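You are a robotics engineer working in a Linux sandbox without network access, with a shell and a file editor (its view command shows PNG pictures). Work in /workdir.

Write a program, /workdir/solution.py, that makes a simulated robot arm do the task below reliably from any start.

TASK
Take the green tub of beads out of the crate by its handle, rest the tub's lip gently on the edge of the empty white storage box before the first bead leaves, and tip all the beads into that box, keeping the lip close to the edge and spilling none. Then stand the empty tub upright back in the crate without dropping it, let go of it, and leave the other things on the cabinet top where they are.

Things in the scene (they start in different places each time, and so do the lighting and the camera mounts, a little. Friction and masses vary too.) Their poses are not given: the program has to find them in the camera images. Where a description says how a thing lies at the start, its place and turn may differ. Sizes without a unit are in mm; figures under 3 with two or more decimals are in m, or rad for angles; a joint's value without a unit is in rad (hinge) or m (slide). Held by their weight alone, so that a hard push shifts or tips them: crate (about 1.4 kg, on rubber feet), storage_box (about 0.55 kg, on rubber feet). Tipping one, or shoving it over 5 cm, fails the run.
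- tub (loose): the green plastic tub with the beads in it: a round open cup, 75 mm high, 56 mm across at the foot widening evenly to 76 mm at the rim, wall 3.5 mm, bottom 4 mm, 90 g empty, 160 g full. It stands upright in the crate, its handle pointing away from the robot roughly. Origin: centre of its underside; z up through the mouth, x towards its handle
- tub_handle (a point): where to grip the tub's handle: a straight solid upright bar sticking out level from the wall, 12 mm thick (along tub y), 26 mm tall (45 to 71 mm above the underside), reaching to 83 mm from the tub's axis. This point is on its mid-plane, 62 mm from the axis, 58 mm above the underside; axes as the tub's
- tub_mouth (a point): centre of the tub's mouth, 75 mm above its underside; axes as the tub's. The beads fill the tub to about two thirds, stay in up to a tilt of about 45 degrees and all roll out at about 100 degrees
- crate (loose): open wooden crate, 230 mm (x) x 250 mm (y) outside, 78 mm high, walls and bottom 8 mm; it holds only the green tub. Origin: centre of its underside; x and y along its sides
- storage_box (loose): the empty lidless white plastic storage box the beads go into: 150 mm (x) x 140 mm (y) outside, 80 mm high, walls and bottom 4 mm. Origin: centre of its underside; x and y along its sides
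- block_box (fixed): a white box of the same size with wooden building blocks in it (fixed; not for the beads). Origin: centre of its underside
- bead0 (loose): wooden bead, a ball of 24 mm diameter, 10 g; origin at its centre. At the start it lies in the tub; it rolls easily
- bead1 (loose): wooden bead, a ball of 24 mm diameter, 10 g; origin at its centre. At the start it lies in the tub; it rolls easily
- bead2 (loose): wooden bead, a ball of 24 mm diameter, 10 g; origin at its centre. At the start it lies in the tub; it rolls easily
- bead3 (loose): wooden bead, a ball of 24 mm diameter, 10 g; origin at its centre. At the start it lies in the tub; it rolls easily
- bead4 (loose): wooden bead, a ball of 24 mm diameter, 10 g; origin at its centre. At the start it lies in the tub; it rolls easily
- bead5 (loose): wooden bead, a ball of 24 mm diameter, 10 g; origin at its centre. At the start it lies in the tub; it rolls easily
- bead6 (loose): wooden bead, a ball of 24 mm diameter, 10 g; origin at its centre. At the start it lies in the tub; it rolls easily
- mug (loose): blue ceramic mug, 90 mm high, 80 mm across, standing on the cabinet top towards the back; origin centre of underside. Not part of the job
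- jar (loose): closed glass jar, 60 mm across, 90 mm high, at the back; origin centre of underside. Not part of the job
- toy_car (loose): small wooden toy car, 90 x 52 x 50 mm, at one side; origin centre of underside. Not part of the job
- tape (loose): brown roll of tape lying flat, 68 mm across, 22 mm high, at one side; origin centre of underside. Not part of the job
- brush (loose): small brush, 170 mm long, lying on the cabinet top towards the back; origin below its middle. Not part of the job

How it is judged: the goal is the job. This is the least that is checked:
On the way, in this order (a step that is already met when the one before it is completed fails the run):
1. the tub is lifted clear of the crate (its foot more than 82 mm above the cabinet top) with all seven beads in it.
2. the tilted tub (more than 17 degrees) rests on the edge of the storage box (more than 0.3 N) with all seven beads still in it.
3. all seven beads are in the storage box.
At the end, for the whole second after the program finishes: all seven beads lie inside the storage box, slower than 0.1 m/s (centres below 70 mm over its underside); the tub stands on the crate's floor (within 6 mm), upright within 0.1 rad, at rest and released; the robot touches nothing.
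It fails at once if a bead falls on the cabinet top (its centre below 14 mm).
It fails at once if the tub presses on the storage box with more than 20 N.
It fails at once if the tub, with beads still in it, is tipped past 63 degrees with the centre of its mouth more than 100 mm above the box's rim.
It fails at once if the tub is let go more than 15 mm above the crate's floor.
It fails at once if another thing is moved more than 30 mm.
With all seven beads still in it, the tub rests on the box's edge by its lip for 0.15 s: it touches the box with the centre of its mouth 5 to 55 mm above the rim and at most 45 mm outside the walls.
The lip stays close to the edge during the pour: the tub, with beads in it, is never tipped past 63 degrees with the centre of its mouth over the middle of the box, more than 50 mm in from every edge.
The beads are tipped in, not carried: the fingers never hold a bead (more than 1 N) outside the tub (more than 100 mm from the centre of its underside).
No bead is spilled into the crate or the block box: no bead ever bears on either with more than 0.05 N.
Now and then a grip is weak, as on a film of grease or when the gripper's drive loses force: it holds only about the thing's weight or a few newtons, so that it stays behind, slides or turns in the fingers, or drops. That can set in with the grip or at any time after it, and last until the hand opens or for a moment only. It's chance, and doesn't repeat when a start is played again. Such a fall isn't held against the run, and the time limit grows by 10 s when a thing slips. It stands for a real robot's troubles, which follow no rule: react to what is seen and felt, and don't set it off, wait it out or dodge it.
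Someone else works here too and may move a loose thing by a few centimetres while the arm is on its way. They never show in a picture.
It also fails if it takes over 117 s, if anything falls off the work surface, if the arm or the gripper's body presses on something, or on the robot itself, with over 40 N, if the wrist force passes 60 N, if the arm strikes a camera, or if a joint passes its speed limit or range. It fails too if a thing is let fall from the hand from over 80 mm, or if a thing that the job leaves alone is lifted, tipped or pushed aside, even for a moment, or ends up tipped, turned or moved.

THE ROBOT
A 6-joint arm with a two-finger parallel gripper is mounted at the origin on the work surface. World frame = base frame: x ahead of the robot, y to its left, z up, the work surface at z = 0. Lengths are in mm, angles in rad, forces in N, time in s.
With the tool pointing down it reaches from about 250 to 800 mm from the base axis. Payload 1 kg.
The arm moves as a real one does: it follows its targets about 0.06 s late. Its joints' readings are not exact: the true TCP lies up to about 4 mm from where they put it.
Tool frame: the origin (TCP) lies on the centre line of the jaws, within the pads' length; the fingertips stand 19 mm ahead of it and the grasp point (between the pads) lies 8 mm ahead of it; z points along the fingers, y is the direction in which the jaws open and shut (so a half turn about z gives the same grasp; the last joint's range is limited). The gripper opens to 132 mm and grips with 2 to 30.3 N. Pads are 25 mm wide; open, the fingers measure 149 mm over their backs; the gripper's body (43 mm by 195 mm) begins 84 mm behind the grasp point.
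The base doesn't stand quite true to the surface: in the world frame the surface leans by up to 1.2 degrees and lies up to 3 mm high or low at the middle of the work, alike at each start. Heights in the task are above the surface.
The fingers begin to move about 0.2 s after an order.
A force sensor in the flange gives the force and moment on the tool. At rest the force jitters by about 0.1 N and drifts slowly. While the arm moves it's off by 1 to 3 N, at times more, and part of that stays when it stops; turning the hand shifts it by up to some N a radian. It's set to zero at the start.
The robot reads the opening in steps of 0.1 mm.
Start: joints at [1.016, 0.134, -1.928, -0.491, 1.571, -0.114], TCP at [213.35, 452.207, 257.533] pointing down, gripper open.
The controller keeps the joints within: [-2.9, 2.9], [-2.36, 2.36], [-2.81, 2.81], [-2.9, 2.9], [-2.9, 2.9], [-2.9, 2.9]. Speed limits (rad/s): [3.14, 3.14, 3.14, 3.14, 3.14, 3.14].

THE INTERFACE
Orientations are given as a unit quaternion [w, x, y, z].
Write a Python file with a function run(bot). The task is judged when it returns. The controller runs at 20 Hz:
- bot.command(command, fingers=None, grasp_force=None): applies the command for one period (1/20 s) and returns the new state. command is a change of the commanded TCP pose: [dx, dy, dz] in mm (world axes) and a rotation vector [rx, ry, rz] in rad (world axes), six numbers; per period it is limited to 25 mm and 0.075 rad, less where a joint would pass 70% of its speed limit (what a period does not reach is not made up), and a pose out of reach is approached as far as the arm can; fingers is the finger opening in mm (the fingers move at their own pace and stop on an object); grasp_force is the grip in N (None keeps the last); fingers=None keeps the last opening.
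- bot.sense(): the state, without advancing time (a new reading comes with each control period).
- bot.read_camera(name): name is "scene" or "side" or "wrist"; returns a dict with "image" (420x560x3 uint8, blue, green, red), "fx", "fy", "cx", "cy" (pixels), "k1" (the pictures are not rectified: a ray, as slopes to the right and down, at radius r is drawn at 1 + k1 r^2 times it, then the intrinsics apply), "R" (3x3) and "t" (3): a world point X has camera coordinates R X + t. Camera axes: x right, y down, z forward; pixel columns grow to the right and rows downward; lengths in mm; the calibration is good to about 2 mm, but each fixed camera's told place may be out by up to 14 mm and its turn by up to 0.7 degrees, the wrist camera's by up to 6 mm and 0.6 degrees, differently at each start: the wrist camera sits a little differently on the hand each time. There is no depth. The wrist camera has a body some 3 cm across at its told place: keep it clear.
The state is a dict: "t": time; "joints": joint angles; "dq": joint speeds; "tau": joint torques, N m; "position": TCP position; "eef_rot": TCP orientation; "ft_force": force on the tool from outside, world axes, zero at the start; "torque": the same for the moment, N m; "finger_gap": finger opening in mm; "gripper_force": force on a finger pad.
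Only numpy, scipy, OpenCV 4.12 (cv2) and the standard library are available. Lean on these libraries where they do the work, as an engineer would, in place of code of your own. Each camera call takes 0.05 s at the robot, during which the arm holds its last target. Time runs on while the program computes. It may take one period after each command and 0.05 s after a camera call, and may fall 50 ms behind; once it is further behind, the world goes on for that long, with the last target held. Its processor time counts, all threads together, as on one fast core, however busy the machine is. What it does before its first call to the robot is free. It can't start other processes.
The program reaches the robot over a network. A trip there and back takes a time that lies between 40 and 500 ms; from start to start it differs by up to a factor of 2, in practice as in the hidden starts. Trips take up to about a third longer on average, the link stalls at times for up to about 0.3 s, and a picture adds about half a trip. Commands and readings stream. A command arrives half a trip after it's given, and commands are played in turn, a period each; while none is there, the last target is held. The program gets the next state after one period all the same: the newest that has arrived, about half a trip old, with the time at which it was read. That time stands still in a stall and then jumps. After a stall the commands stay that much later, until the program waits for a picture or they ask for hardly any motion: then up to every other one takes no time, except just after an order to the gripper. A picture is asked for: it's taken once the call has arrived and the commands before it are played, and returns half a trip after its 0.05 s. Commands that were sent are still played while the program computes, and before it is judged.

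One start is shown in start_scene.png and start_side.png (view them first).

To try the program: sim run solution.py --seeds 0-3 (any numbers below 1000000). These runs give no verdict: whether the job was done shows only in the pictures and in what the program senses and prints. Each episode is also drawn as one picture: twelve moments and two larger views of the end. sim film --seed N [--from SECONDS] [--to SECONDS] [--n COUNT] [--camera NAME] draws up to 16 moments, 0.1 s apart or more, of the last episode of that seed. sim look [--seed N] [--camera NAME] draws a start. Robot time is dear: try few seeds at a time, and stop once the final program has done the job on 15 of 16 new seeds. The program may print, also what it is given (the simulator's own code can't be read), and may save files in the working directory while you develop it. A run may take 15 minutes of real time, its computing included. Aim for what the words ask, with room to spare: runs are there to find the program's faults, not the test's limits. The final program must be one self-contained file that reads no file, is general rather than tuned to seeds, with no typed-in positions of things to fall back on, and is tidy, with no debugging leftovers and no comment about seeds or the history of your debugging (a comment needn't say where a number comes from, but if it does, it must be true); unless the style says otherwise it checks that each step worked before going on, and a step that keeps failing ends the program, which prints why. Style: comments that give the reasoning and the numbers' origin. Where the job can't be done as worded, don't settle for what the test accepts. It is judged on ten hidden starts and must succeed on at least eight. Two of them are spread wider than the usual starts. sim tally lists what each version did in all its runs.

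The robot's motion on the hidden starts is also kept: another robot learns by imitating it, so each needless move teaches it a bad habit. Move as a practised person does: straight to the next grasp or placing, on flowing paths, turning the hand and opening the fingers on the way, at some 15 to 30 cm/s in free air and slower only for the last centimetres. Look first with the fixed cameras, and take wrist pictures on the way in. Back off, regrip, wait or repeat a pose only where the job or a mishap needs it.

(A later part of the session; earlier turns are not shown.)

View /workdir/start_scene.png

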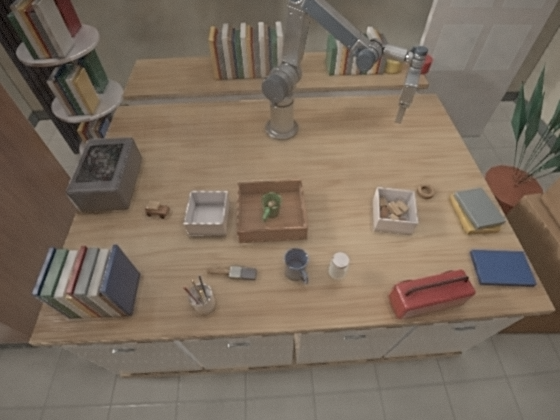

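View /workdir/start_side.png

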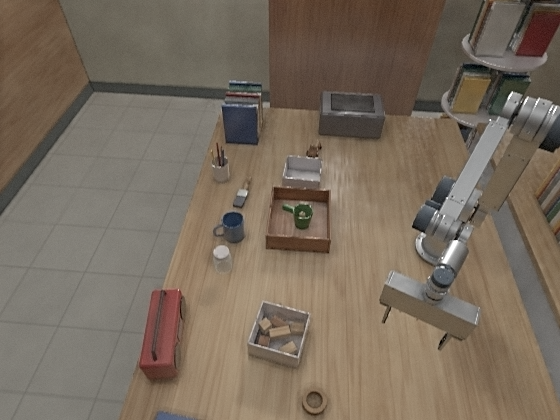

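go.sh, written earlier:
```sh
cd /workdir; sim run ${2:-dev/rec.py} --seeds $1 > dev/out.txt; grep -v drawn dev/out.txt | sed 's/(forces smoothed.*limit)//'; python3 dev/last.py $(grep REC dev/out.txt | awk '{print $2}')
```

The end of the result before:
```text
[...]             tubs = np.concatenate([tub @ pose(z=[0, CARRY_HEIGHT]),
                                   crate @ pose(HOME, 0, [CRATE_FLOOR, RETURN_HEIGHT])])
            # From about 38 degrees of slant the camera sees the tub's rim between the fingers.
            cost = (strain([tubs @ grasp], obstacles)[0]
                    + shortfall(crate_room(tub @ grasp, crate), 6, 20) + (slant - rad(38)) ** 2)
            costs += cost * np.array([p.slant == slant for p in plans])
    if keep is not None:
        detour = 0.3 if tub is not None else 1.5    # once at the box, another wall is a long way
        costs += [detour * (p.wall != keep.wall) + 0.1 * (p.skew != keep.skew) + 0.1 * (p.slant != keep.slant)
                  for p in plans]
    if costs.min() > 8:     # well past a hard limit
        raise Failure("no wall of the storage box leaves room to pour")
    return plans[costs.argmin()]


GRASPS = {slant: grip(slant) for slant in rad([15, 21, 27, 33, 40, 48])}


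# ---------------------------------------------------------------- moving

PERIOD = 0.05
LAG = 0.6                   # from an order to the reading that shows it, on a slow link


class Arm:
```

```bash
cd /workdir && wc -l solution.py && sed -n 1,420p solution.py
```

```bash
cd /workdir && sed -n 420,800p solution.py
```

```bash
cd /workdir && sed -n '800,$p' solution.py; cat dev/go.sh; sim tally
```

```text
928 solution.py
"""Pour the beads from the green tub into the empty white box, and put the tub back.

The fixed cameras give the layout, good to some 25 mm, from which the slant of the grip
and the wall to pour over are chosen.  The wrist camera, calibrated on the finger pads,
gives each target on the way in and shows whether the tub has slipped.  The box's edge and
the crate's floor are found by touch.  The tub tips away from its handle, about the jaws'
axis, so the wide gripper body stays level and well above the box.

Lengths are in mm, angles in rad, poses are 4x4 matrices.
"""
import itertools
from collections import namedtuple

import cv2
import numpy as np
from numpy.linalg import inv, norm
from scipy.interpolate import BSpline
from scipy.ndimage import gaussian_filter1d, map_coordinates
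from scipy.optimize import least_squares
from scipy.spatial import cKDTree
from scipy.spatial.transform import Rotation

cv2.setNumThreads(1)        # processor time counts for all threads together
rad = np.radians


class Failure(Exception):
    """The job cannot go on; the message says why."""


class Slip(Exception):
    """The tub is no longer firmly in the fingers."""


# ---------------------------------------------------------------- geometry

def pose(x=0., y=0., z=0., yaw=0., tilt=0., roll=0.):
    """Pose(s) from coordinates.  A positive tilt leans z towards -x, as in pouring."""
    c = np.stack(np.broadcast_arrays(x, y, z, yaw, roll, -np.asarray(tilt)), -1)
    T = np.zeros(c.shape[:-1] + (4, 4))
    T[..., :3, :3] = Rotation.from_euler("ZXY", c[..., 3:]).as_matrix()
    T[..., :3, 3], T[..., 3, 3] = c[..., :3], 1
    return T


def coords(T, near=0.):
    """The inverse of pose(), with the yaw within half a turn of `near`."""
    yaw, roll, pitch = Rotation.from_matrix(T[:3, :3]).as_euler("ZXY")
    return np.array([*T[:3, 3], near + wrap(yaw - near), -pitch, roll])


def wrap(angle):
    return (angle + np.pi) % (2 * np.pi) - np.pi


def apply(T, points):
    """Points moved by one pose, or by each of a stack of poses."""
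    return np.asarray(points) @ np.swapaxes(T[..., :3, :3], -1, -2) + (
        T[:3, 3] if T.ndim == 2 else T[..., None, :3, 3])


def grid(xs, ys, zs):
    """All combinations as points; with two values each, the corners of a block."""
    return np.stack(np.meshgrid(xs, ys, zs, indexing="ij"), -1).reshape(-1, 3).astype(float)


def ring(radius, z, n=36):
    a = np.arange(n) * 2 * np.pi / n
    return np.c_[radius * np.cos(a), radius * np.sin(a), np.full(n, z)]


# The things as lists of convex solids, with the sizes the task gives.
TUB = [np.vstack([ring(28, 0), ring(38, 75)]), grid((34, 83), (-6, 6), (45, 71))]
# The box's rim is a shape of its own, as its outer walls mirror the table's colour.  White
# bleeds some half a millimetre over its edges in the wrist pictures.
BOX = [grid((-75.5, 75.5), (-70.5, 70.5), zs) for zs in ((0, 80), [80])]
CRATE = [grid((-111, 111), (-121, 121), (0, 78))]   # to mid-wall: its rim looks like the table
HANDLE = pose(62, 0, 58)
TUB_TOP = [ring(38, 75), TUB[1]]                    # all that is bright green from above
TUB_HELD = [apply(inv(HANDLE), s) for s in TUB]     # about the handle, on which it can swing
LIP = pose(-38, 0, 75)      # the point of the rim opposite the handle
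RIM_HEIGHT, CRATE_FLOOR = 80, 8
DOWN = np.diag([1., -1, -1, 1])     # the tool pointing down, its camera towards +x

CARRY_HEIGHT = 120          # of the tub's foot: 30 above the mug and jar, the tallest nearby
RETURN_HEIGHT = 135         # clears the walls even if the tub has swung down, 45 lower
HOME = -22                  # the tub's x in the crate that centres it with its handle
REST_TILT = rad(33)         # midway between the 17 degrees asked and the 45 that beads stand
POUR_TILT = rad(105)        # all beads roll out at about 100 degrees
JAWS_OPEN = 56              # 22 to spare on either side of the handle
SHIFTED = 10                # a shift of the lip in the hand that is beyond measuring noise
GRIP_FORCE = 30             # the tub hangs 62 off the pads, so all the grip there is
ATTEMPTS = 4                # grasps; each round takes under 30 s of the 117


def pads(gap):
    """The black part of the pads, sized from wrist pictures."""
    return [grid((-11, 11), (s * gap / 2, s * (gap / 2 + 3)), (-33, 17)) for s in (-1, 1)]


def hand(gap):
    """Fingers, their carriages and the body, a little oversize: what blocks the wrist view."""
    solids = [grid((-13, 13), (-98, 98), (-120, -79))]
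    for s in (-1, 1):
        tip = grid((-12, 12), (s * gap / 2, s * (gap / 2 + 7)), [19])
        root = grid((-13, 13), (s * gap / 2, s * (gap / 2 + 10)), [-66])
        solids += [np.vstack([tip, root]), grid((-14, 14), (s * (gap / 2 + 2), s * (gap / 2 + 40)), (-77, -63))]
    return solids


def grip(slant):
    """The tool in the tub's frame, leaning outwards by `slant`; the pads' middle is 8 ahead."""
    return HANDLE @ pose(tilt=-slant) @ DOWN @ pose(z=-8)


def grasp_of(handle, tool):
    """The tool in the tub's frame; closed jaws keep the handle centred and square."""
    x, _, z, _, tilt, _ = coords(inv(handle) @ tool @ pose(z=8) @ DOWN)
    return HANDLE @ pose(x, 0, z, tilt=tilt) @ DOWN @ pose(z=-8)


# Link lengths, fitted to the arm's own joint and TCP readings.
SHOULDER, OFFSET, UPPER, FORE, WRIST, TOOL = 250.78, 56.76, 362.87, 331.33, 156.16, 196.6


def posture(T):
    """For tool poses (n,4,4): the joints, and the places of elbow, 4th joint and wrist."""
    wrist = T[:, :3, 3] - TOOL * T[:, :3, 2]
    radius = np.maximum(norm(wrist[:, :2], axis=1), OFFSET)
    q1 = np.arctan2(wrist[:, 1], wrist[:, 0]) - np.arcsin(OFFSET / radius)
    local = Rotation.from_euler("z", -q1[:, None]) * Rotation.from_matrix((T @ DOWN)[:, :3, :3])
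    pitch, q5, q6 = local.as_euler("YXZ").T
    r = np.sqrt(radius ** 2 - OFFSET ** 2) - WRIST * np.cos(pitch)
    h = wrist[:, 2] - SHOULDER + WRIST * np.sin(pitch)
    bend = np.arccos(np.clip((r * r + h * h - UPPER ** 2 - FORE ** 2) / (2 * UPPER * FORE), -1, 1))
    q2 = np.arctan2(r, h) - np.arctan2(FORE * np.sin(bend), UPPER + FORE * np.cos(bend))

    def place(r, h):
        return np.c_[r * np.cos(q1), r * np.sin(q1), SHOULDER + h]

    joints = np.c_[q1, q2, -bend, pitch + np.pi / 2 - q2 - bend, q5 + np.pi / 2, -q6]
    return joints, place(UPPER * np.sin(q2), UPPER * np.cos(q2)), place(r, h), wrist


# ---------------------------------------------------------------- seeing

class View:
    """One picture with its camera model and the colour measures that the things show in."""

    def __init__(self, shot):
        self.f = np.array([shot["fx"], shot["fy"]])
        self.c = np.array([shot["cx"], shot["cy"]])
        self.k1 = shot["k1"]
        self.T = np.eye(4)                                  # world to camera
        self.T[:3, :3], self.T[:3, 3] = shot["R"], shot["t"]
        b, g, r = cv2.split(shot["image"].astype(np.float32) + 8)
        # A ratio hardly changes in a shadow: white is about 0.1, the table 0.4, the crate 0.7.
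        self.warm = cv2.GaussianBlur(cv2.log(r / b), (0, 0), 0.7)
        # Above 0 on the tub only.  A difference, as a ratio would let a bright background
        # eat into the dark tub's edge.
        self.green = cv2.GaussianBlur(g - np.maximum(r, b), (0, 0), 0.7) / 100
        self.light = cv2.log(b * g * r) / 3
        self.hidden = np.zeros(b.shape, np.uint8)

    def project(self, points):
        p = apply(self.T, points)
        s = p[..., :2] / np.maximum(p[..., 2:], 20)
        r2 = np.minimum((s * s).sum(-1, keepdims=True), 2)  # the lens model folds back far out
        return s * (1 + self.k1 * r2) * self.f + self.c

    def on_plane(self, pixel, z):
        s = drawn = (np.asarray(pixel) - self.c) / self.f
        for _ in range(4):
            s = drawn / (1 + self.k1 * (s @ s))
        eye = inv(self.T)
        ray = eye[:3, :3] @ [*s, 1]
        return eye[:3, 3] + ray * (z - eye[2, 3]) / ray[2]

    def mask(self, solids, T):
        mask = np.zeros_like(self.hidden)
        for solid in solids:
            corners = np.round(self.project(apply(T, solid))).astype(np.int32)
            cv2.fillConvexPoly(mask, cv2.convexHull(corners), 1)
        return mask

    def hide(self, solids, T):
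        self.hidden |= cv2.dilate(self.mask(solids, T), np.ones((3, 3), np.uint8))


def sample(image, pixels, outside=0.):
    return map_coordinates(image, [pixels[..., 1], pixels[..., 0]], order=1, cval=outside, output=float)


def outline(view, solids, T, spacing):
    """Model points on the silhouette, `spacing` pixels apart, and their outward normals.
    A flat shape, of four corners, is traced whole."""
    hulls = []
    for solid in solids:
        px = view.project(apply(T, solid)).astype(np.float32)
        order = cv2.convexHull(px, returnPoints=False)[:, 0]
        hulls.append((solid[order], px[order]))
    points, normals = [], []
    for corners, px in hulls:
        edges = np.roll(px, -1, 0) - px
        lengths = norm(edges, axis=1) + 1e-6
        ends = np.cumsum(lengths)
        along = np.arange(0, ends[-1], spacing)
        i = np.searchsorted(ends, along)
        share = 1 - (ends[i] - along) / lengths[i]
        p = corners[i] + share[:, None] * (np.roll(corners, -1, 0) - corners)[i]
        free = np.ones(len(p), bool)
        for _, other in hulls:
            if other is not px and min(map(len, solids)) > 4:
                free &= [cv2.pointPolygonTest(other, tuple(q), True) < -2 for q in view.project(apply(T, p))]
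        points.append(p[free])
        normals.append((edges[i, ::-1] * [1, -1] / lengths[i, None])[free])
    return np.vstack(points), np.vstack(normals)


def search(view, feature, solids, poses, shifts, gap, spacing, cap=0.4):
    """The best of `poses`, each tried at all `shifts`: where `feature` is highest `gap`
    pixels inside the outline compared with as far outside it.  No point counts for more
    than `cap`, so that a whole faint outline beats a part of a strong one."""
    feature = np.where(view.hidden, np.nan, feature)
    best, found = -np.inf, None
    for T in poses:
        points, normals = outline(view, solids, T, spacing)
        px = view.project(apply(T, points) + shifts[:, None])
        step = sample(feature, px - gap * normals, np.nan) - sample(feature, px + gap * normals, np.nan)
        # The floor on the count keeps a mostly hidden outline from winning on a scrap.
        score = np.nansum(np.clip(step, -cap, cap), 1) / np.maximum(np.isfinite(step).sum(1), 0.5 * len(points))
        if score.max() > best:
            best, found = score.max(), pose(*shifts[score.argmax()]) @ T
    return found


def nudge(T, delta):
    """The pose shifted by delta[:3] and turned by delta[3:], in its own axes."""
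    D = np.eye(4)
    D[:3, :3], D[:3, 3] = cv2.Rodrigues(delta[3:])[0], delta[:3]
    return T @ D


def fit(view, feature, solids, start, doubt, step, reaches, spacing=4):
    """Pull the outline onto the places where `feature` drops by `step` or more.

    `doubt` is the prior spread of the pose along and about its own axes, `reaches` how many
    pixels each round looks to either side.  Returns the pose, and the share of the visible
    outline that lies within 1.5 pixels of such an edge.
    """
    doubt, delta = np.asarray(doubt, float), np.zeros(6)
    for reach in reaches:
        T = nudge(start, delta * doubt)
        points, normals = outline(view, solids, T, spacing)
        px = view.project(apply(T, points))
        offsets = np.arange(-reach - 2, reach + 2.1, 0.5)
        scan = px[:, None] + offsets[:, None] * normals[:, None]
        blocked = cv2.dilate((sample(view.hidden, scan, 1) > 0).astype(np.uint8), np.ones((1, 9))) > 0
        drop = -8 * gaussian_filter1d(sample(feature, scan), 2, order=1, mode="nearest") * ~blocked
        k = 4 + np.argmax((drop * (1 - 0.4 * (offsets / reach) ** 2))[:, 4:-4], 1)  # favour near edges
        a, b, c = (drop[np.arange(len(k)), k + j] for j in (-1, 0, 1))
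        shift = offsets[k] + 0.25 * np.clip((a - c) / np.minimum(a - 2 * b + c, -1e-9), -2, 2)
        seen = b > step
        if seen.sum() < 12:
            return T, 0.
        targets = px + shift[:, None] * normals

        def miss(d):
            return ((view.project(apply(nudge(start, d * doubt), points)) - targets) * normals).sum(1)[seen]

        def residual(d):        # Cauchy loss on the edges only; the prior stays Gaussian
            e = miss(d) / max(0.7, reach / 4)
            return np.r_[np.sign(e) * np.sqrt(np.log1p(e * e)), d]

        delta = least_squares(residual, delta, method="lm", x_scale=1., ftol=1e-3, max_nfev=70).x
    visible = (~blocked[:, len(offsets) // 2]).sum()
    return nudge(start, delta * doubt), (abs(miss(delta)) < 1.5).sum() / max(visible, 25)


def around(reach, step):
    """A square of level shifts."""
    span = np.arange(-reach, reach + 1, step)
    return grid(span, span, [0])


def green_centre(view, region):
    """The middle pixel of the largest green patch in a region of the picture, or None."""
    green = cv2.morphologyEx((view.green > 0.04).astype(np.uint8) & region, cv2.MORPH_CLOSE, np.ones((3, 3)))
    count, _, stats, centres = cv2.connectedComponentsWithStats(green)
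    if count < 2 or stats[1:, cv2.CC_STAT_AREA].max() < 40:
        return None
    return centres[1 + stats[1:, cv2.CC_STAT_AREA].argmax()]


ON_TABLE = (10, 10, .1, .001, .001, .15)     # doubt for a thing known to stand on the table
WORK_AREA = [grid((280, 700), (-480, 480), (0, 80))]   # within reach, clear of the furnishings


def survey(scene, side):
    """Tub, crate, storage box and everything else that stands up, from the fixed cameras."""
    area = scene.mask(WORK_AREA, np.eye(4))
    centre = green_centre(scene, area)
    if centre is None:
        raise Failure("the green tub is not in sight")
    x, y, _ = scene.on_plane(centre, 55)
    tub = search(scene, scene.green, TUB, pose(x, y, CRATE_FLOOR, rad(np.arange(-60, 61, 10))),
                 around(24, 4), 1.5, 2)
    crate = search(scene, scene.warm, CRATE, pose(x, y, 0, rad(np.arange(-30, 31, 10))), around(80, 8), 2.5, 8)
    crate, _ = fit(scene, scene.warm, CRATE, crate, ON_TABLE, .06, (4, 2), 3)

    # Clipped at the table's own colour, so that the crate's edge does not pass for a box's.
    white = -np.minimum(scene.warm, np.median(scene.warm[area > 0]))
    places = grid(np.arange(-200, 201, 12), np.arange(-456, 457, 12), [0])
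    middle = WORK_AREA[0].mean(0) * [1, 1, 0]
    boxes, free = [], norm(places + middle - crate[:3, 3], axis=1) > 160
    for _ in range(2):
        box = search(scene, white, BOX, pose(*middle, rad([-24, 0, 24])), places[free], 3, 8, 0.12)
        box = search(scene, white, BOX, box @ pose(yaw=rad(np.arange(-18, 19, 6))), around(12, 4), 2, 5, 0.2)
        box, quality = fit(scene, white, BOX, box, ON_TABLE, .04, (4, 2), 3)
        inside = scene.warm[scene.mask([grid((-55, 55), (-50, 50), [70])], box) > 0]
        boxes.append((np.percentile(inside, 80), quality, box))
        free &= norm(places + middle - box[:3, 3], axis=1) > 130
    (_, quality, box), (_, _, blocks) = sorted(boxes, key=lambda b: b[0])   # blocks look warm
    if quality < 0.5:
        raise Failure("the empty white box is not in sight")

    # Shift the side camera to agree with the scene camera on the box, which is what the
    # clearances are reckoned from.
    seen = search(side, -side.warm, BOX, [box], around(48, 4), 2, 5, 0.2)
    side.T = side.T @ seen @ inv(box)
    return tub, crate, box, clutter(scene, side, crate, box, blocks)


def clutter(scene, side, crate, box, blocks):
    """Points of the obstacles: the columns that are unlike the table in both fixed cameras."""
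    points, levels = grid(np.arange(150, 931, 10), np.arange(-700, 701, 10), [0]), []
    for T, half in ((crate, (115, 125)), (box, (75, 70)), (blocks, (75, 70))):
        points = points[(abs(apply(inv(T), points)[:, :2]) > np.add(half, 18)).any(1)]
    odd = [(abs(v.warm - np.median(v.warm[v.mask(WORK_AREA, np.eye(4)) > 0])) > 0.13).astype(np.uint8)
           for v in (scene, side)]
    column = np.ones(len(points), bool)
    for z in (35, 60, 85, 110, 135, 160, 185):
        level = points + [0, 0, z]
        solid = (sample(odd[0], scene.project(level)) > 0) & (sample(odd[1], side.project(level)) > 0)
        column = column & solid if z > 85 else solid    # the jar shows only by its lid, at 90
        levels.append(level[column])
        if z == 85:
            levels += [level[column] - [0, 0, drop] for drop in (25, 50)]
    return np.vstack([*levels, slab(blocks, 75, 70)])


def slab(T, x, y):
    """Obstacle points that fill a container of the given half sizes."""
    return apply(T, grid(np.linspace(-x, x, 20), np.linspace(-y, y, 20), (35, 58, 80)))


# ---------------------------------------------------------------- planning

# wall: quarter turns from the box's +x wall; skew: of the pour from square to that wall.
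Plan = namedtuple("Plan", "slant wall skew")


def edge_of(box, wall):
    """The middle of a wall's outer top edge, x pointing out of the box."""
    return box @ pose(yaw=wall * np.pi / 2) @ pose(70 if wall % 2 else 75, 0, RIM_HEIGHT)


def resting(edge, skew, tilts):
    """Tub poses with its side, just behind the lip, touching the top of the wall."""
    tilts = np.atleast_1d(tilts)
    inset = np.interp(tilts, (REST_TILT, rad(70)), (12, 19))    # the beads clear the 4 mm wall
    T = pose(-inset, 0, 0, skew, tilts) @ inv(LIP)
    foot, rim = apply(T, ring(28, 0, 90)), apply(T, ring(38, 75, 90))
    lowest = np.full(len(tilts), np.inf)
    for face in (0, -4):    # where the cone's straight lines pass over the wall's two faces
        share = (face - foot[..., 0]) / (rim[..., 0] - foot[..., 0])
        z = foot[..., 2] + share * (rim[..., 2] - foot[..., 2])
        lowest = np.minimum(lowest, np.where(abs(share - 0.5) <= 0.5, z, np.inf).min(1))
    T[:, 2, 3] -= lowest
    return edge @ T


def hovering(edge, skew):
    """The tub over the box at carrying height, where the wrist camera sees the whole wall."""
    return edge @ pose(-50, 0, CARRY_HEIGHT - RIM_HEIGHT, skew, rad(10))


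def turned(T, grasp):
    """Coordinates of a held frame, with the yaw on the side that the last joint can get to."""
    q = posture((T @ grasp)[None])[0][0]
    return coords(T, q[0] - q[5])


def shortfall(room, hard, soft):
    """A cost that is 0 with `soft` room or more, 1 at `hard`, and steep beyond."""
    lack = np.maximum(soft - room, 0) / (soft - hard)
    return lack ** 2 + 20 * np.maximum(lack - 1, 0)


# Points to check clearances with: the gripper's body and the camera, the open fingers, and the
# tub's lower half and handle.
HAND_POINTS = np.vstack([grid((-22, 22), (-98, -50, 0, 50, 98), (-76, -140)), [[82, 8, -137], [66, 8, -120]]])
FINGER_POINTS = grid((-13, 13), (-JAWS_OPEN / 2 - 9, JAWS_OPEN / 2 + 9), np.arange(19, -80, -6))
TUB_POINTS = np.vstack([ring(28, 0, 10), ring(33, 38, 10), [[83, 0, 45]]])


def strain(tools, obstacles):
    """For rows of successive tool poses: the worst cost, in each row, of nearing a joint's
    limit, the arm itself or an obstacle."""
    rows, tools = len(tools), np.concatenate(tools)
    q, elbow, fourth, wrist = posture(tools)
    q = np.unwrap(q.reshape(rows, -1, 6), axis=1).reshape(-1, 6)    # joints can't jump a turn
    body = apply(tools, HAND_POINTS)
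    forearm = (fourth - elbow)[:, None]
    share = np.clip(((body - elbow[:, None]) * forearm).sum(-1, keepdims=True) / FORE ** 2, 0, 1)
    return np.max([
        shortfall(2.81 + q[:, 2], 0.1, 0.35),               # elbow folded
        shortfall(-q[:, 2], 0.3, 0.65),                    # elbow straight
        shortfall(2.9 - abs(q[:, 3]), 0.1, 0.4),
        shortfall(np.pi / 2 - abs(q[:, 4] - np.pi / 2), 0.25, 0.55),    # wrist singularity
```

```text
        shortfall(np.pi / 2 - abs(q[:, 4] - np.pi / 2), 0.25, 0.55),    # wrist singularity
        shortfall(2.9 - abs(q[:, 5]), 0.1, 0.25),
        shortfall(norm(body - elbow[:, None] - share * forearm, axis=-1).min(1), 50, 80),
        shortfall(norm(body[..., :2], axis=-1).min(1), 130, 170),       # the base column
        shortfall(obstacles.query(body, distance_upper_bound=60)[0].min(1), 5, 40),
        # The joint housings are some 45 in radius.
        shortfall(np.minimum(obstacles.query(fourth)[0], fourth[:, 2] - 10), 60, 105),
        shortfall(obstacles.query(wrist)[0], 50, 90)], 0).reshape(rows, -1).max(1)


def crate_room(tool, crate):
    """How far the open fingers, where they are lower than its rim, keep from the crate's walls."""
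    p = apply(inv(crate) @ tool, FINGER_POINTS)
    beyond = (abs(p[:, :2]) - [111, 121]).max(1)        # the middle of the 8 mm walls
    return np.maximum(abs(beyond) - 4, p[:, 2] - 78).min()


def choose(tub, crate, box, points, grasps, keep=None):
    """The plan with most room and least turning.  `grasps` maps slants to tool-in-tub poses;
    `tub` is None once it has been picked up; `keep` is a plan to stay with if it will do."""
    obstacles = cKDTree(np.vstack([points, slab(crate, 115, 125)]))
    plans, costs, tools = [], [], []
    for wall, skew in itertools.product(range(4), rad([-26, -13, 0, 13, 26])):
        edge = edge_of(box, wall)
        tubs = resting(edge, skew, [REST_TILT, rad(55), rad(80), rad(95), POUR_TILT])
        room = obstacles.query(apply(tubs[:2], TUB_POINTS), distance_upper_bound=60)[0].min()
        tubs = np.concatenate([[hovering(edge, skew)], tubs])
        turn = abs(coords(tubs[0])[3])
        for slant, grasp in grasps.items():
            plans.append(Plan(slant, wall, skew))
            tools.append(tubs @ grasp)
            # Room counts first; turn and skew only decide between plans that have enough.
            costs.append(2 * shortfall(room, 15, 50) + 0.15 * turn + 0.8 * skew ** 2)
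    costs = costs + strain(tools, obstacles)
    if tub is not None:
        for slant, grasp in grasps.items():
            tubs = np.concatenate([tub @ pose(z=[0, CARRY_HEIGHT]),
                                   crate @ pose(HOME, 0, [CRATE_FLOOR, RETURN_HEIGHT])])
            # From about 38 degrees of slant the camera sees the tub's rim between the fingers.
            cost = (strain([tubs @ grasp], obstacles)[0]
                    + shortfall(crate_room(tub @ grasp, crate), 6, 20) + (slant - rad(38)) ** 2)
            costs += cost * np.array([p.slant == slant for p in plans])
    if keep is not None:
        detour = 0.3 if tub is not None else 1.5    # once at the box, another wall is a long way
        costs += [detour * (p.wall != keep.wall) + 0.1 * (p.skew != keep.skew) + 0.1 * (p.slant != keep.slant)
                  for p in plans]
    if costs.min() > 8:     # well past a hard limit
        raise Failure("no wall of the storage box leaves room to pour")
    return plans[costs.argmin()]


GRASPS = {slant: grip(slant) for slant in rad([15, 21, 27, 33, 40, 48])}


# ---------------------------------------------------------------- moving

PERIOD = 0.05
LAG = 0.6                   # from an order to the reading that shows it, on a slow link


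class Arm:
    """Streams smooth paths.  It steers by the commanded pose, as the readings come late."""

    def __init__(self, bot):
        self.bot = bot
        self.state = bot.sense()
        self.tool = self.measured()
        self.motion = np.zeros(6)
        self.mount = self.told_mount = None

    def measured(self):
        """The tool's pose in the latest reading."""
        T = np.eye(4)
        T[:3, :3] = Rotation.from_quat(np.roll(self.state["eef_rot"], -1)).as_matrix()
        T[:3, 3] = self.state["position"]
        return T

    def step(self, target=None, **fingers):
        """One control period towards the tool pose `target`, or holding still."""
        target = self.tool if target is None else target
        turn = Rotation.from_matrix(target[:3, :3] @ self.tool[:3, :3].T).as_rotvec()
        self.state = self.bot.command([*(target - self.tool)[:3, 3], *turn], **fingers)
        self.motion, self.tool = np.r_[(target - self.tool)[:3, 3], turn], target

    def brake(self):
        """Run out of an interrupted move, so as not to jolt what is in the hand."""
        for motion in np.outer((0.75, 0.5, 0.25, 0), self.motion):
            target = self.tool.copy()
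            target[:3, :3] = Rotation.from_rotvec(motion[3:]).as_matrix() @ target[:3, :3]
            target[:3, 3] += motion[:3]
            self.step(target)

    def wait(self, seconds):
        for _ in range(round(seconds / PERIOD)):
            self.step()

    def here(self, grasp):
        """Coordinates of the frame that is held by `grasp`."""
        return turned(self.tool @ inv(grasp), grasp)

    def timed(self, path, grasp, speed, spin, ramp):
        """Tool poses, one a period, along a dense path, speeding up and down over `ramp` s."""
        tools = pose(*path.T) @ grasp
        joints = np.unwrap(posture(tools)[0], axis=0)
        # Joints at 1.7 rad/s stay under the 2.2 at which the controller would cut steps short.
        pace = np.max([norm(np.diff(tools[:, :3, 3], axis=0), axis=1) / speed,
                       norm(np.diff(path[:, 3:], axis=0), axis=1) / spin,
                       abs(np.diff(joints, axis=0)).max(1) / 1.7], 0)
        clock = np.r_[0, np.cumsum(pace + 1e-6)]
        ramp = min(ramp, np.sqrt(ramp * clock[-1]))
        count = int(np.ceil((max(clock[-1], ramp) + ramp) / PERIOD))
        t = (np.arange(count) + 0.5) * PERIOD
        rate = np.sin(np.pi / 2 * np.minimum(np.minimum(t, t[::-1]) / ramp, 1)) ** 2
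        times = np.cumsum(rate) / rate.sum() * clock[-1]
        return pose(*[np.interp(times, clock, c) for c in path.T]) @ grasp

    def glide(self, ways, grasp, speed=280, spin=1.2, ramp=0.45, watch=None, **fingers):
        """Move the held frame to the last of `ways`, rounding the corners at the others."""
        controls = np.array([self.here(grasp), *ways])
        degree = min(2, len(ways))
        knots = np.r_[[0] * degree, np.linspace(0, 1, len(controls) - degree + 1), [1] * degree]
        path = BSpline(knots, controls, degree)(np.linspace(0, 1, 120))
        for target in self.timed(path, grasp, speed, spin, ramp):
            self.step(target, **fingers)
            fingers = {}
            if watch:
                watch()

    def touch(self, depth, watch):
        """Creep down by at most `depth` until something bears; return the tool's height at
        first contact, or None.  Readings are up to 0.6 s old and the arm is some 3 N/mm
        stiff, so at 3 mm/s the force stays at a few newtons."""
        top, readings, late = self.tool[2, 3], [], 0
        while late < LAG / PERIOD:
            late += self.tool[2, 3] < top - depth
            self.step(pose(z=0 if late else -3 * PERIOD) @ self.tool)
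            watch()
            if self.state["position"][2] < top + 1:     # earlier ones are of the fast move
                readings.append((self.state["position"][2], self.state["ft_force"][2]))
            if len(readings) < 8:
                continue
            # The sensor's zero moves with every turn of the hand, so a rise is sought against
            # the last second, and a slow one against the start.  1 N is four times the jitter.
            heights, forces = np.transpose(readings)
            zero = min(np.median(forces[:-3][-20:]), np.median(forces[:6]) + 0.8)
            if forces[-2:].min() > zero + 1:
                # Take back what was ordered in the meantime; 0.8 is for the joints' friction.
                onset, forces = heights[-3], []
                self.step(pose(z=onset + 0.8 - self.tool[2, 3]) @ self.tool)
                for _ in range(round(LAG / PERIOD)):
                    self.step()
                    watch()
                    forces.append(self.state["ft_force"][2])
                # The steps that were still on their way make a true contact grow.
                if np.sort(forces)[-3] > zero + 1.4:
                    return onset
                readings = []
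        return None

    def calibrate(self):
        """Find where the wrist camera truly sits from where it sees the pads."""
        view = View(self.bot.read_camera("wrist"))
        self.state = self.bot.sense()
        tool = self.measured()
        self.told_mount = view.T @ tool
        seen, quality = fit(view, -view.light, pads(self.state["finger_gap"]), tool,
                            (4, 4, 4, .002, .002, .002), .25, (20, 10, 4, 2))
        if quality < 0.4:
            raise Failure("the wrist camera does not show the finger pads")
        self.mount = view.T @ seen

    def look(self, clear=False):
        """A wrist picture, with the hand masked out and the tool's pose at the time.
        `clear`: nothing can be holding the arm off its target."""
        view = View(self.bot.read_camera("wrist"))
        self.state = self.bot.sense()
        view.tool = inv(view.T) @ self.told_mount
        view.T = self.mount @ inv(view.tool)
        view.hide(hand(self.state["finger_gap"]), view.tool)
        if clear and norm((view.tool - self.tool)[:3, 3]) > 8:  # the controller has cut a step short
            self.tool = view.tool
        return view


# ---------------------------------------------------------------- the job

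def above(c, height):
    """The coordinates `c` at another height."""
    return np.r_[c[:2], height, c[3:]]


class Job:
    """What is known of the things, and the steps of the job."""

    def __init__(self, bot):
        self.arm = Arm(bot)
        self.arm.calibrate()
        scene, side = (View(bot.read_camera(name)) for name in ("scene", "side"))
        self.tub, self.crate, self.box, self.clutter = survey(scene, side)
        self.plan = None
        self.grasp = None       # the tool in the tub's frame
        self.first_grasp = None     # the same as seen on gripping, or after the last slip
        self.full = True        # beads in the tub
        self.floor = None       # height of the crate's floor

    def say(self, text):
        print(f"{self.arm.state['t']:5.1f} s  {text}")

    # -- looking

    def see_tub(self, view):
        """Find the standing tub, and whether there are beads in it.  False if it is not seen."""
        centre = green_centre(view, 1 - view.hidden)
        if centre is None:
            return False
        z = self.tub[2, 3]
        x, y, _ = view.on_plane(centre, z + 75)
        cup = search(view, view.green, TUB_TOP[:1], [pose(x, y, z)], around(40, 2), 4, 10)
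        # The handle lies along the greenest spoke.
        turns = cup @ pose(yaw=rad(np.arange(0, 360, 3)))
        spokes = view.project(apply(turns, grid(np.arange(50, 80, 4), (-3, 0, 3), [71])))
        greenness = sample(np.where(view.hidden, 0, view.green), spokes).mean(1)
        tub, quality = fit(view, view.green, TUB_TOP, turns[greenness.argmax()],
                           (10, 10, 6, .001, .001, .2), .1, (10, 5, 3, 2))
        if quality < 0.6 or greenness.max() < 0.1:
            self.tub = turns[greenness.argmax()]    # the best guess, to look again from
            return False
        # A last bead, at the bottom and partly hidden by the wall, fills some 4% of the mouth.
        mouth = (view.mask([ring(32, 75)], tub) > 0) & (view.hidden == 0)
        self.tub, self.full = tub, np.mean(view.green[mouth] < 0.04) > 0.012
        view.hide(TUB, tub)
        return True

    def see_crate(self, view):
        """Renew the crate's place; an unclear picture leaves the old one, as it has room to spare."""
        brown = cv2.morphologyEx(view.warm, cv2.MORPH_CLOSE, np.ones((25, 25)))    # bridges glare
        x, y, _, yaw, _, _ = coords(self.crate)
        turns = pose(x, y, self.floor - CRATE_FLOOR, yaw + rad([-12, -6, 0, 6, 12]))
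        crate = search(view, brown, CRATE, turns, around(48, 6), 8, 20, 0.12)
        crate, quality = fit(view, brown, CRATE, crate, ON_TABLE, .04, (10, 5), 8)
        if quality > 0.4:
            self.crate = crate

    def see_box(self, view):
        """Renew the box's pose, allowing for a move of a few cm.  False if it is not seen."""
        box = search(view, -view.warm, BOX, self.box @ pose(yaw=rad([-14, -7, 0, 7, 14])),
                     around(70, 5), 6, 20, 0.2)
        box, quality = fit(view, -view.warm, BOX, box, (10, 10, 5, .015, .015, .1), .05, (10, 5, 3, 2))
        if quality > 0.5:
            self.box = box
        return quality > 0.5

    def box_moved(self, view):
        """At the edge little more than the foot of the near wall is in view: too little to
        place the box by, but enough to tell that it is no longer where it was."""
        box = search(view, -view.warm, BOX[:1], [self.box], around(40, 2), 4, 4, 0.1)
        box, quality = fit(view, -view.warm, BOX[:1], box, ON_TABLE, .03, (5, 3), 2)
        moved = quality > 0.5 and norm((box - self.box)[:2, 3]) > 10
        if moved:
            self.box = box
        return moved

    def see_grasp(self, view):
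        """Renew the grasp.  Returns how far the lip has shifted in the hand, infinity if the tub
        is not seen.  The pads let it only slide between them and swing about the jaws' axis."""
        # The fingers hide much of it, so each fit starts from the same grasp: from one fit
        # to the next, small errors would add up.
        expected = view.tool @ inv(self.first_grasp) @ HANDLE
        seen, quality = fit(view, view.green, TUB_HELD, expected, (1, 1, 1, .005, .015, .005), .03, (6, 3, 2), 3)
        if quality < 0.75:
            slides = grid(np.arange(-16, 17, 4), [0], np.arange(-20, 13, 4)) @ expected[:3, :3].T
            swings = expected @ pose(tilt=rad(np.arange(-48, 121, 6)))
            start = search(view, view.green, TUB_HELD, swings, slides, 4, 8)
            slipped, better = fit(view, view.green, TUB_HELD, start, (4, 1, 4, .005, .1, .005), .03, (10, 5, 3, 2), 3)
            if better > max(quality + 0.1, 0.5):
                seen, quality = slipped, better
                self.first_grasp = grasp_of(seen, view.tool)
        if quality < 0.5:
            return np.inf
        view.hide(TUB_HELD, seen)
        before, self.grasp = self.grasp, grasp_of(seen, view.tool)
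        return norm((inv(self.grasp) @ LIP - inv(before) @ LIP)[:3, 3])

    # -- feeling

    def empty_handed(self):
        return self.arm.state["finger_gap"] < 8     # the handle is 12 thick

    def held(self):
        if self.empty_handed():
            raise Slip("the fingers have closed on nothing")

    def firm(self):
        return self.arm.state["gripper_force"] > GRIP_FORCE / 2

    def held_firmly(self):
        self.held()
        if not self.firm():
            raise Slip("the grip has gone weak")

    # -- steps

    def inspect(self):
        """Go over the tub and look down on it, from where the camera sees into the mouth
        past the fingertips and has the crate's walls in view."""
        arm, overhead = self.arm, pose(24, 0, 165) @ DOWN
        surveyed = self.tub
        for _ in range(3):
            before = self.tub
            goal = turned(pose(*coords(self.tub)[:4]), overhead)
            here = arm.here(overhead)
            if norm(here[:2] - goal[:2]) < 60:      # out of the crate first
                via = above(here, goal[2] - 30)
            else:
                via = above(goal, goal[2] + 40)
            arm.glide([via, goal], overhead, fingers=JAWS_OPEN)
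            view = arm.look(clear=True)
            # If the handle is far from the expected way, the hand turns up here, not on the way down.
            if self.see_tub(view) and abs(coords(inv(before) @ self.tub)[3]) < 0.6:
                break
        else:
            raise Failure("the tub is not seen standing upright")
        if self.floor is None:
            # The first close look shows the fixed cameras' error; over 20 mm it is rather a move.
            error = np.r_[np.clip((self.tub - surveyed)[:2, 3], -20, 20), 0]
            self.crate, self.box = pose(*error) @ self.crate, pose(*error) @ self.box
            self.clutter = self.clutter + error
            self.floor = self.tub[2, 3]
        self.see_crate(view)

    def in_crate(self):
        x, y, _ = apply(inv(self.crate), self.tub[:3, 3])
        return abs(x) < 107 and abs(y) < 117

    def pick(self):
        """Grip the handle, and lift a little to see that the tub comes along."""
        arm = self.arm
        self.plan = choose(self.tub, self.crate, self.box, self.clutter, GRASPS, self.plan)
        self.grasp = GRASPS[self.plan.slant]
        # The hand is lined up 40 mm above the handle, so the fingers come down clear of the rim.
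        tub = pose(*coords(self.tub)[:4])
        arm.glide([turned(tub @ pose(8, 0, 40), self.grasp), turned(tub, self.grasp)], self.grasp, speed=170)
        arm.step(fingers=0, grasp_force=GRIP_FORCE)
        for _ in range(round(2 / PERIOD)):
            if arm.state["finger_gap"] < 13:
                break
            arm.step()
        arm.step()
        arm.tool = arm.measured()       # the arm is at rest, so its reading is current
        self.grasp = self.first_grasp = grasp_of(self.tub @ HANDLE, arm.tool)
        if not 8 < arm.state["finger_gap"] < 14:
            self.say("the fingers have missed the handle")
            self.release()
            return False
        if self.firm():
            # Should the tub only pivot on its foot, 20 mm tilt it by 13 degrees: no spill.
            here = arm.here(self.grasp)
            arm.glide([above(here, here[2] + 20)], self.grasp, 100, ramp=0.25)
            if self.see_grasp(arm.look()) < SHIFTED and self.firm():
                return True
        self.say("the grip does not hold: setting the tub down to grip again")
        height = apply(arm.tool @ inv(self.grasp), TUB[0])[:, 2].min() - self.tub[2, 3]
        if height > 3 and not self.empty_handed():
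            here = arm.here(self.grasp)
            arm.glide([above(here, here[2] - height + 1)], self.grasp, 60, ramp=0.25)
        self.release()
        return False

    def rest(self):
        """The tub's pose when its lip first meets the edge."""
        return resting(edge_of(self.box, self.plan.wall), self.plan.skew, REST_TILT)[0]

    def rest_lip(self):
        """Carry the tub to the box and rest it on the edge.  Returns how much higher than
        expected the edge was felt."""
        arm = self.arm
        for _ in range(4):
            here = arm.here(self.grasp)
            goal = turned(hovering(edge_of(self.box, self.plan.wall), self.plan.skew), self.grasp)
            top = CARRY_HEIGHT + self.floor
            arm.glide([above(here, top), above(here + 0.4 * (goal - here), top), goal], self.grasp,
```

```text
            arm.glide([above(here, top), above(here + 0.4 * (goal - here), top), goal], self.grasp,
                      watch=self.held_firmly)
            view = arm.look(clear=True)
            if self.see_grasp(view) > SHIFTED:
                raise Slip("the tub has shifted in the fingers")
            if not self.see_box(view):
                continue
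            wall = self.plan.wall
            self.plan = choose(None, self.crate, self.box, self.clutter, {self.plan.slant: self.grasp}, self.plan)
            if self.plan.wall != wall:      # the box has been moved too near something
                continue
            # Out over the wall first: the foot ends up outside it and below its top.
            c = turned(self.rest(), self.grasp)
            arm.glide([above(c, goal[2]), above(c, c[2] + 30), above(c, c[2] + 5)], self.grasp, 170, 0.8,
                      watch=self.held_firmly)
            # The box may have been moved even during this last stretch.
            view = arm.look()
            shifted = self.see_grasp(view) > SHIFTED
            if self.box_moved(view) or shifted:
                self.say("the lip is not over the edge as planned: looking again")
                continue
            onset = arm.touch(14, self.held_firmly)
            if onset is not None:
                return onset - (self.rest() @ self.grasp)[2, 3]
            self.say("the edge was not felt: looking again")
        raise Failure("the edge of the storage box is not found")

    def pour(self):
        """Rest the lip and tip the tub about it.  Returns the way up and off the edge."""
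        arm = self.arm
        early = self.rest_lip()
        self.say(f"the lip rests on the edge, {early:+.1f} mm from where it was seen")
        # What was felt may be a sideways error, which counts for ever less as the tub turns
        # level.  It is faded out, and the lip eases 2.5 mm off so as not to drag the box.
        edge, skew = edge_of(self.box, self.plan.wall), self.plan.skew
        tilts = np.linspace(REST_TILT, POUR_TILT, 14)[1:]
        lifts = np.interp(tilts, (REST_TILT, rad(65)), (early + 0.8, max(early, 0) + 2.5))
        yaw = arm.here(self.grasp)[3]
        # At this pace the beads leave a few at a time.  Stopping half way would help nothing,
        # so only a lost tub ends it.
        arm.glide([coords(T, yaw) for T in pose(z=lifts) @ resting(edge, skew, tilts)], self.grasp,
                  spin=0.45, watch=self.held)
        arm.wait(0.3)       # the last bead needs 0.2 s for the length of the tub
        self.full = False
        return [coords(pose(z=up) @ resting(edge, skew, rad(tilt))[0], yaw) for tilt, up in ((85, 25), (50, 80))]

    def swing(self):
        """How far the tub has swung down in the fingers."""
        return -coords(self.grasp @ DOWN)[4] - self.plan.slant

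    def placed(self, height, tilt):
        """The tub at its place in the crate, tilted about the edge of its foot, which is
        `height` above the floor.  A tilted tub needs more room on the side of its mouth."""
        x, y, _, yaw, _, _ = coords(self.crate)
        shift = 28 * np.sin(max(self.swing(), 0))
        return pose(x, y, self.floor + height, yaw) @ pose(HOME - 28 + shift, tilt=tilt) @ pose(28)

    def put_back(self, ways):
        """Go by `ways` to the crate, stand the tub in it and let go."""
        arm = self.arm

        def tilt():     # the hand can make up for a small swing only
            return self.swing() if self.swing() > rad(10) else 0.

        goal = coords(self.placed(RETURN_HEIGHT - CRATE_FLOOR - 40 * np.sin(tilt()), tilt()))
        via = ways[-1] + 0.4 * (goal - ways[-1])
        via[2], via[4] = goal[2] + 10, goal[4]
        arm.glide([*ways, via, goal], self.grasp, watch=self.held)
        view = arm.look(clear=True)
        self.see_grasp(view)
        self.see_crate(view)
        arm.glide([coords(self.placed(h, tilt())) for h in (60, 4)], self.grasp, 200, watch=self.held)
        if arm.touch(12, self.held) is None:
            # 8 mm below where the tub once stood it must be down, and giving way in the fingers.
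            self.say("the crate's floor was not felt")
        if tilt():
            # With a light grip the pads are a hinge: lead the handle round the foot's edge.
            arc = np.array([(self.placed(0, t) @ self.grasp @ pose(z=8))[:3, 3] for t in np.linspace(tilt(), 0, 8)])
            arc = np.minimum(arc - arc[0], [np.inf, np.inf, 0])     # never up, off the floor
            arm.glide(arm.here(self.grasp) + np.pad(arc[1:], ((0, 0), (0, 3))), self.grasp, 60, grasp_force=5)
        self.tub = self.placed(0, 0)
        self.release()

    def release(self):
        self.arm.step(fingers=JAWS_OPEN)
        self.arm.wait(0.35)     # the fingers start 0.2 s after the order

    def carry(self):
        """With the tub in hand: pour if need be, and put it back.  After a slip the job goes
        on if the grip is sound again; if not, the tub is set down for a new grip."""
        arm, sound = self.arm, True
        for slips in range(3):
            try:
                here = arm.here(self.grasp)
                self.put_back(self.pour() if self.full and sound else [above(here, max(here[2], RETURN_HEIGHT))])
                return
            except Slip as reason:
                self.say(reason)
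            arm.brake()
            seen = np.isfinite(self.see_grasp(arm.look()))
            if self.empty_handed():
                self.say("the tub has fallen: looking for it")
                x, y, _, yaw, _, _ = arm.here(self.grasp)
                self.tub = pose(x, y, self.floor, yaw)
                return
            # Half the handle's height off its middle, the pads still cover half of it.
            slid = norm((inv(HANDLE) @ self.grasp @ pose(z=8))[:3, 3])
            sound = slips == 0 and seen and self.firm() and slid < 13 and abs(self.swing()) < rad(15)
            self.say("the grip is sound again" if sound else "setting the tub down in the crate")
        raise Failure("the tub keeps slipping")

    def do(self):
        """Every grasp ends in a look from above, which shows what is left to do."""
        self.inspect()
        for _ in range(ATTEMPTS):
            if self.pick():
                self.carry()
            self.inspect()
            if not self.full and self.in_crate():
                self.say("done: the tub stands empty in the crate")
                return
        raise Failure(f"not done after {ATTEMPTS} grasps")


def run(bot):
    try:
        Job(bot).do()
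    except Failure as reason:
        print("Stopped:", reason)
cd /workdir; sim run ${2:-dev/rec.py} --seeds $1 > dev/out.txt; grep -v drawn dev/out.txt | sed 's/(forces smoothed.*limit)//'; python3 dev/last.py $(grep REC dev/out.txt | awk '{print $2}')
version 1, dev/probe.py: 1 runs, on seeds 0; peak wrist force 1 N, highest fall 0 mm, largest shift of a thing to be left alone 0 mm
version 2, dev/snap.py: 24 runs, on seeds 1-24; peak wrist force 0 N, highest fall 0 mm, largest shift of a thing to be left alone 0 mm
version 3, dev/probe2.py: 1 runs, on seeds 7; peak wrist force 1 N, highest fall 0 mm, largest shift of a thing to be left alone 0 mm
version 4, dev/rec.py: 7 runs, on seeds 3,9-13; peak wrist force 12 N, highest fall 67 mm, largest shift of a thing to be left alone 0 mm
version 5, dev/rec.py: 10 runs, on seeds 7,9-16; peak wrist force 19 N, highest fall 71 mm, largest shift of a thing to be left alone 0 mm
version 6, dev/injB.py: 1 runs, on seeds 17; peak wrist force 6 N, highest fall 68 mm, largest shift of a thing to be left alone 0 mm
version 7, dev/injC.py: 1 runs, on seeds 18; peak wrist force 18 N, highest fall 62 mm, largest shift of a thing to be left alone 0 mm
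version 8, dev/injA.py: 2 runs, on seeds 19-20; peak wrist force 9 N, highest fall 62 mm, largest shift of a thing to be left alone 0 mm
version 9, dev/injD.py: 1 runs, on seeds 1; peak wrist force 8 N, highest fall 64 mm, largest shift of a thing to be left alone 0 mm
The program as it stands hasn't run.
```

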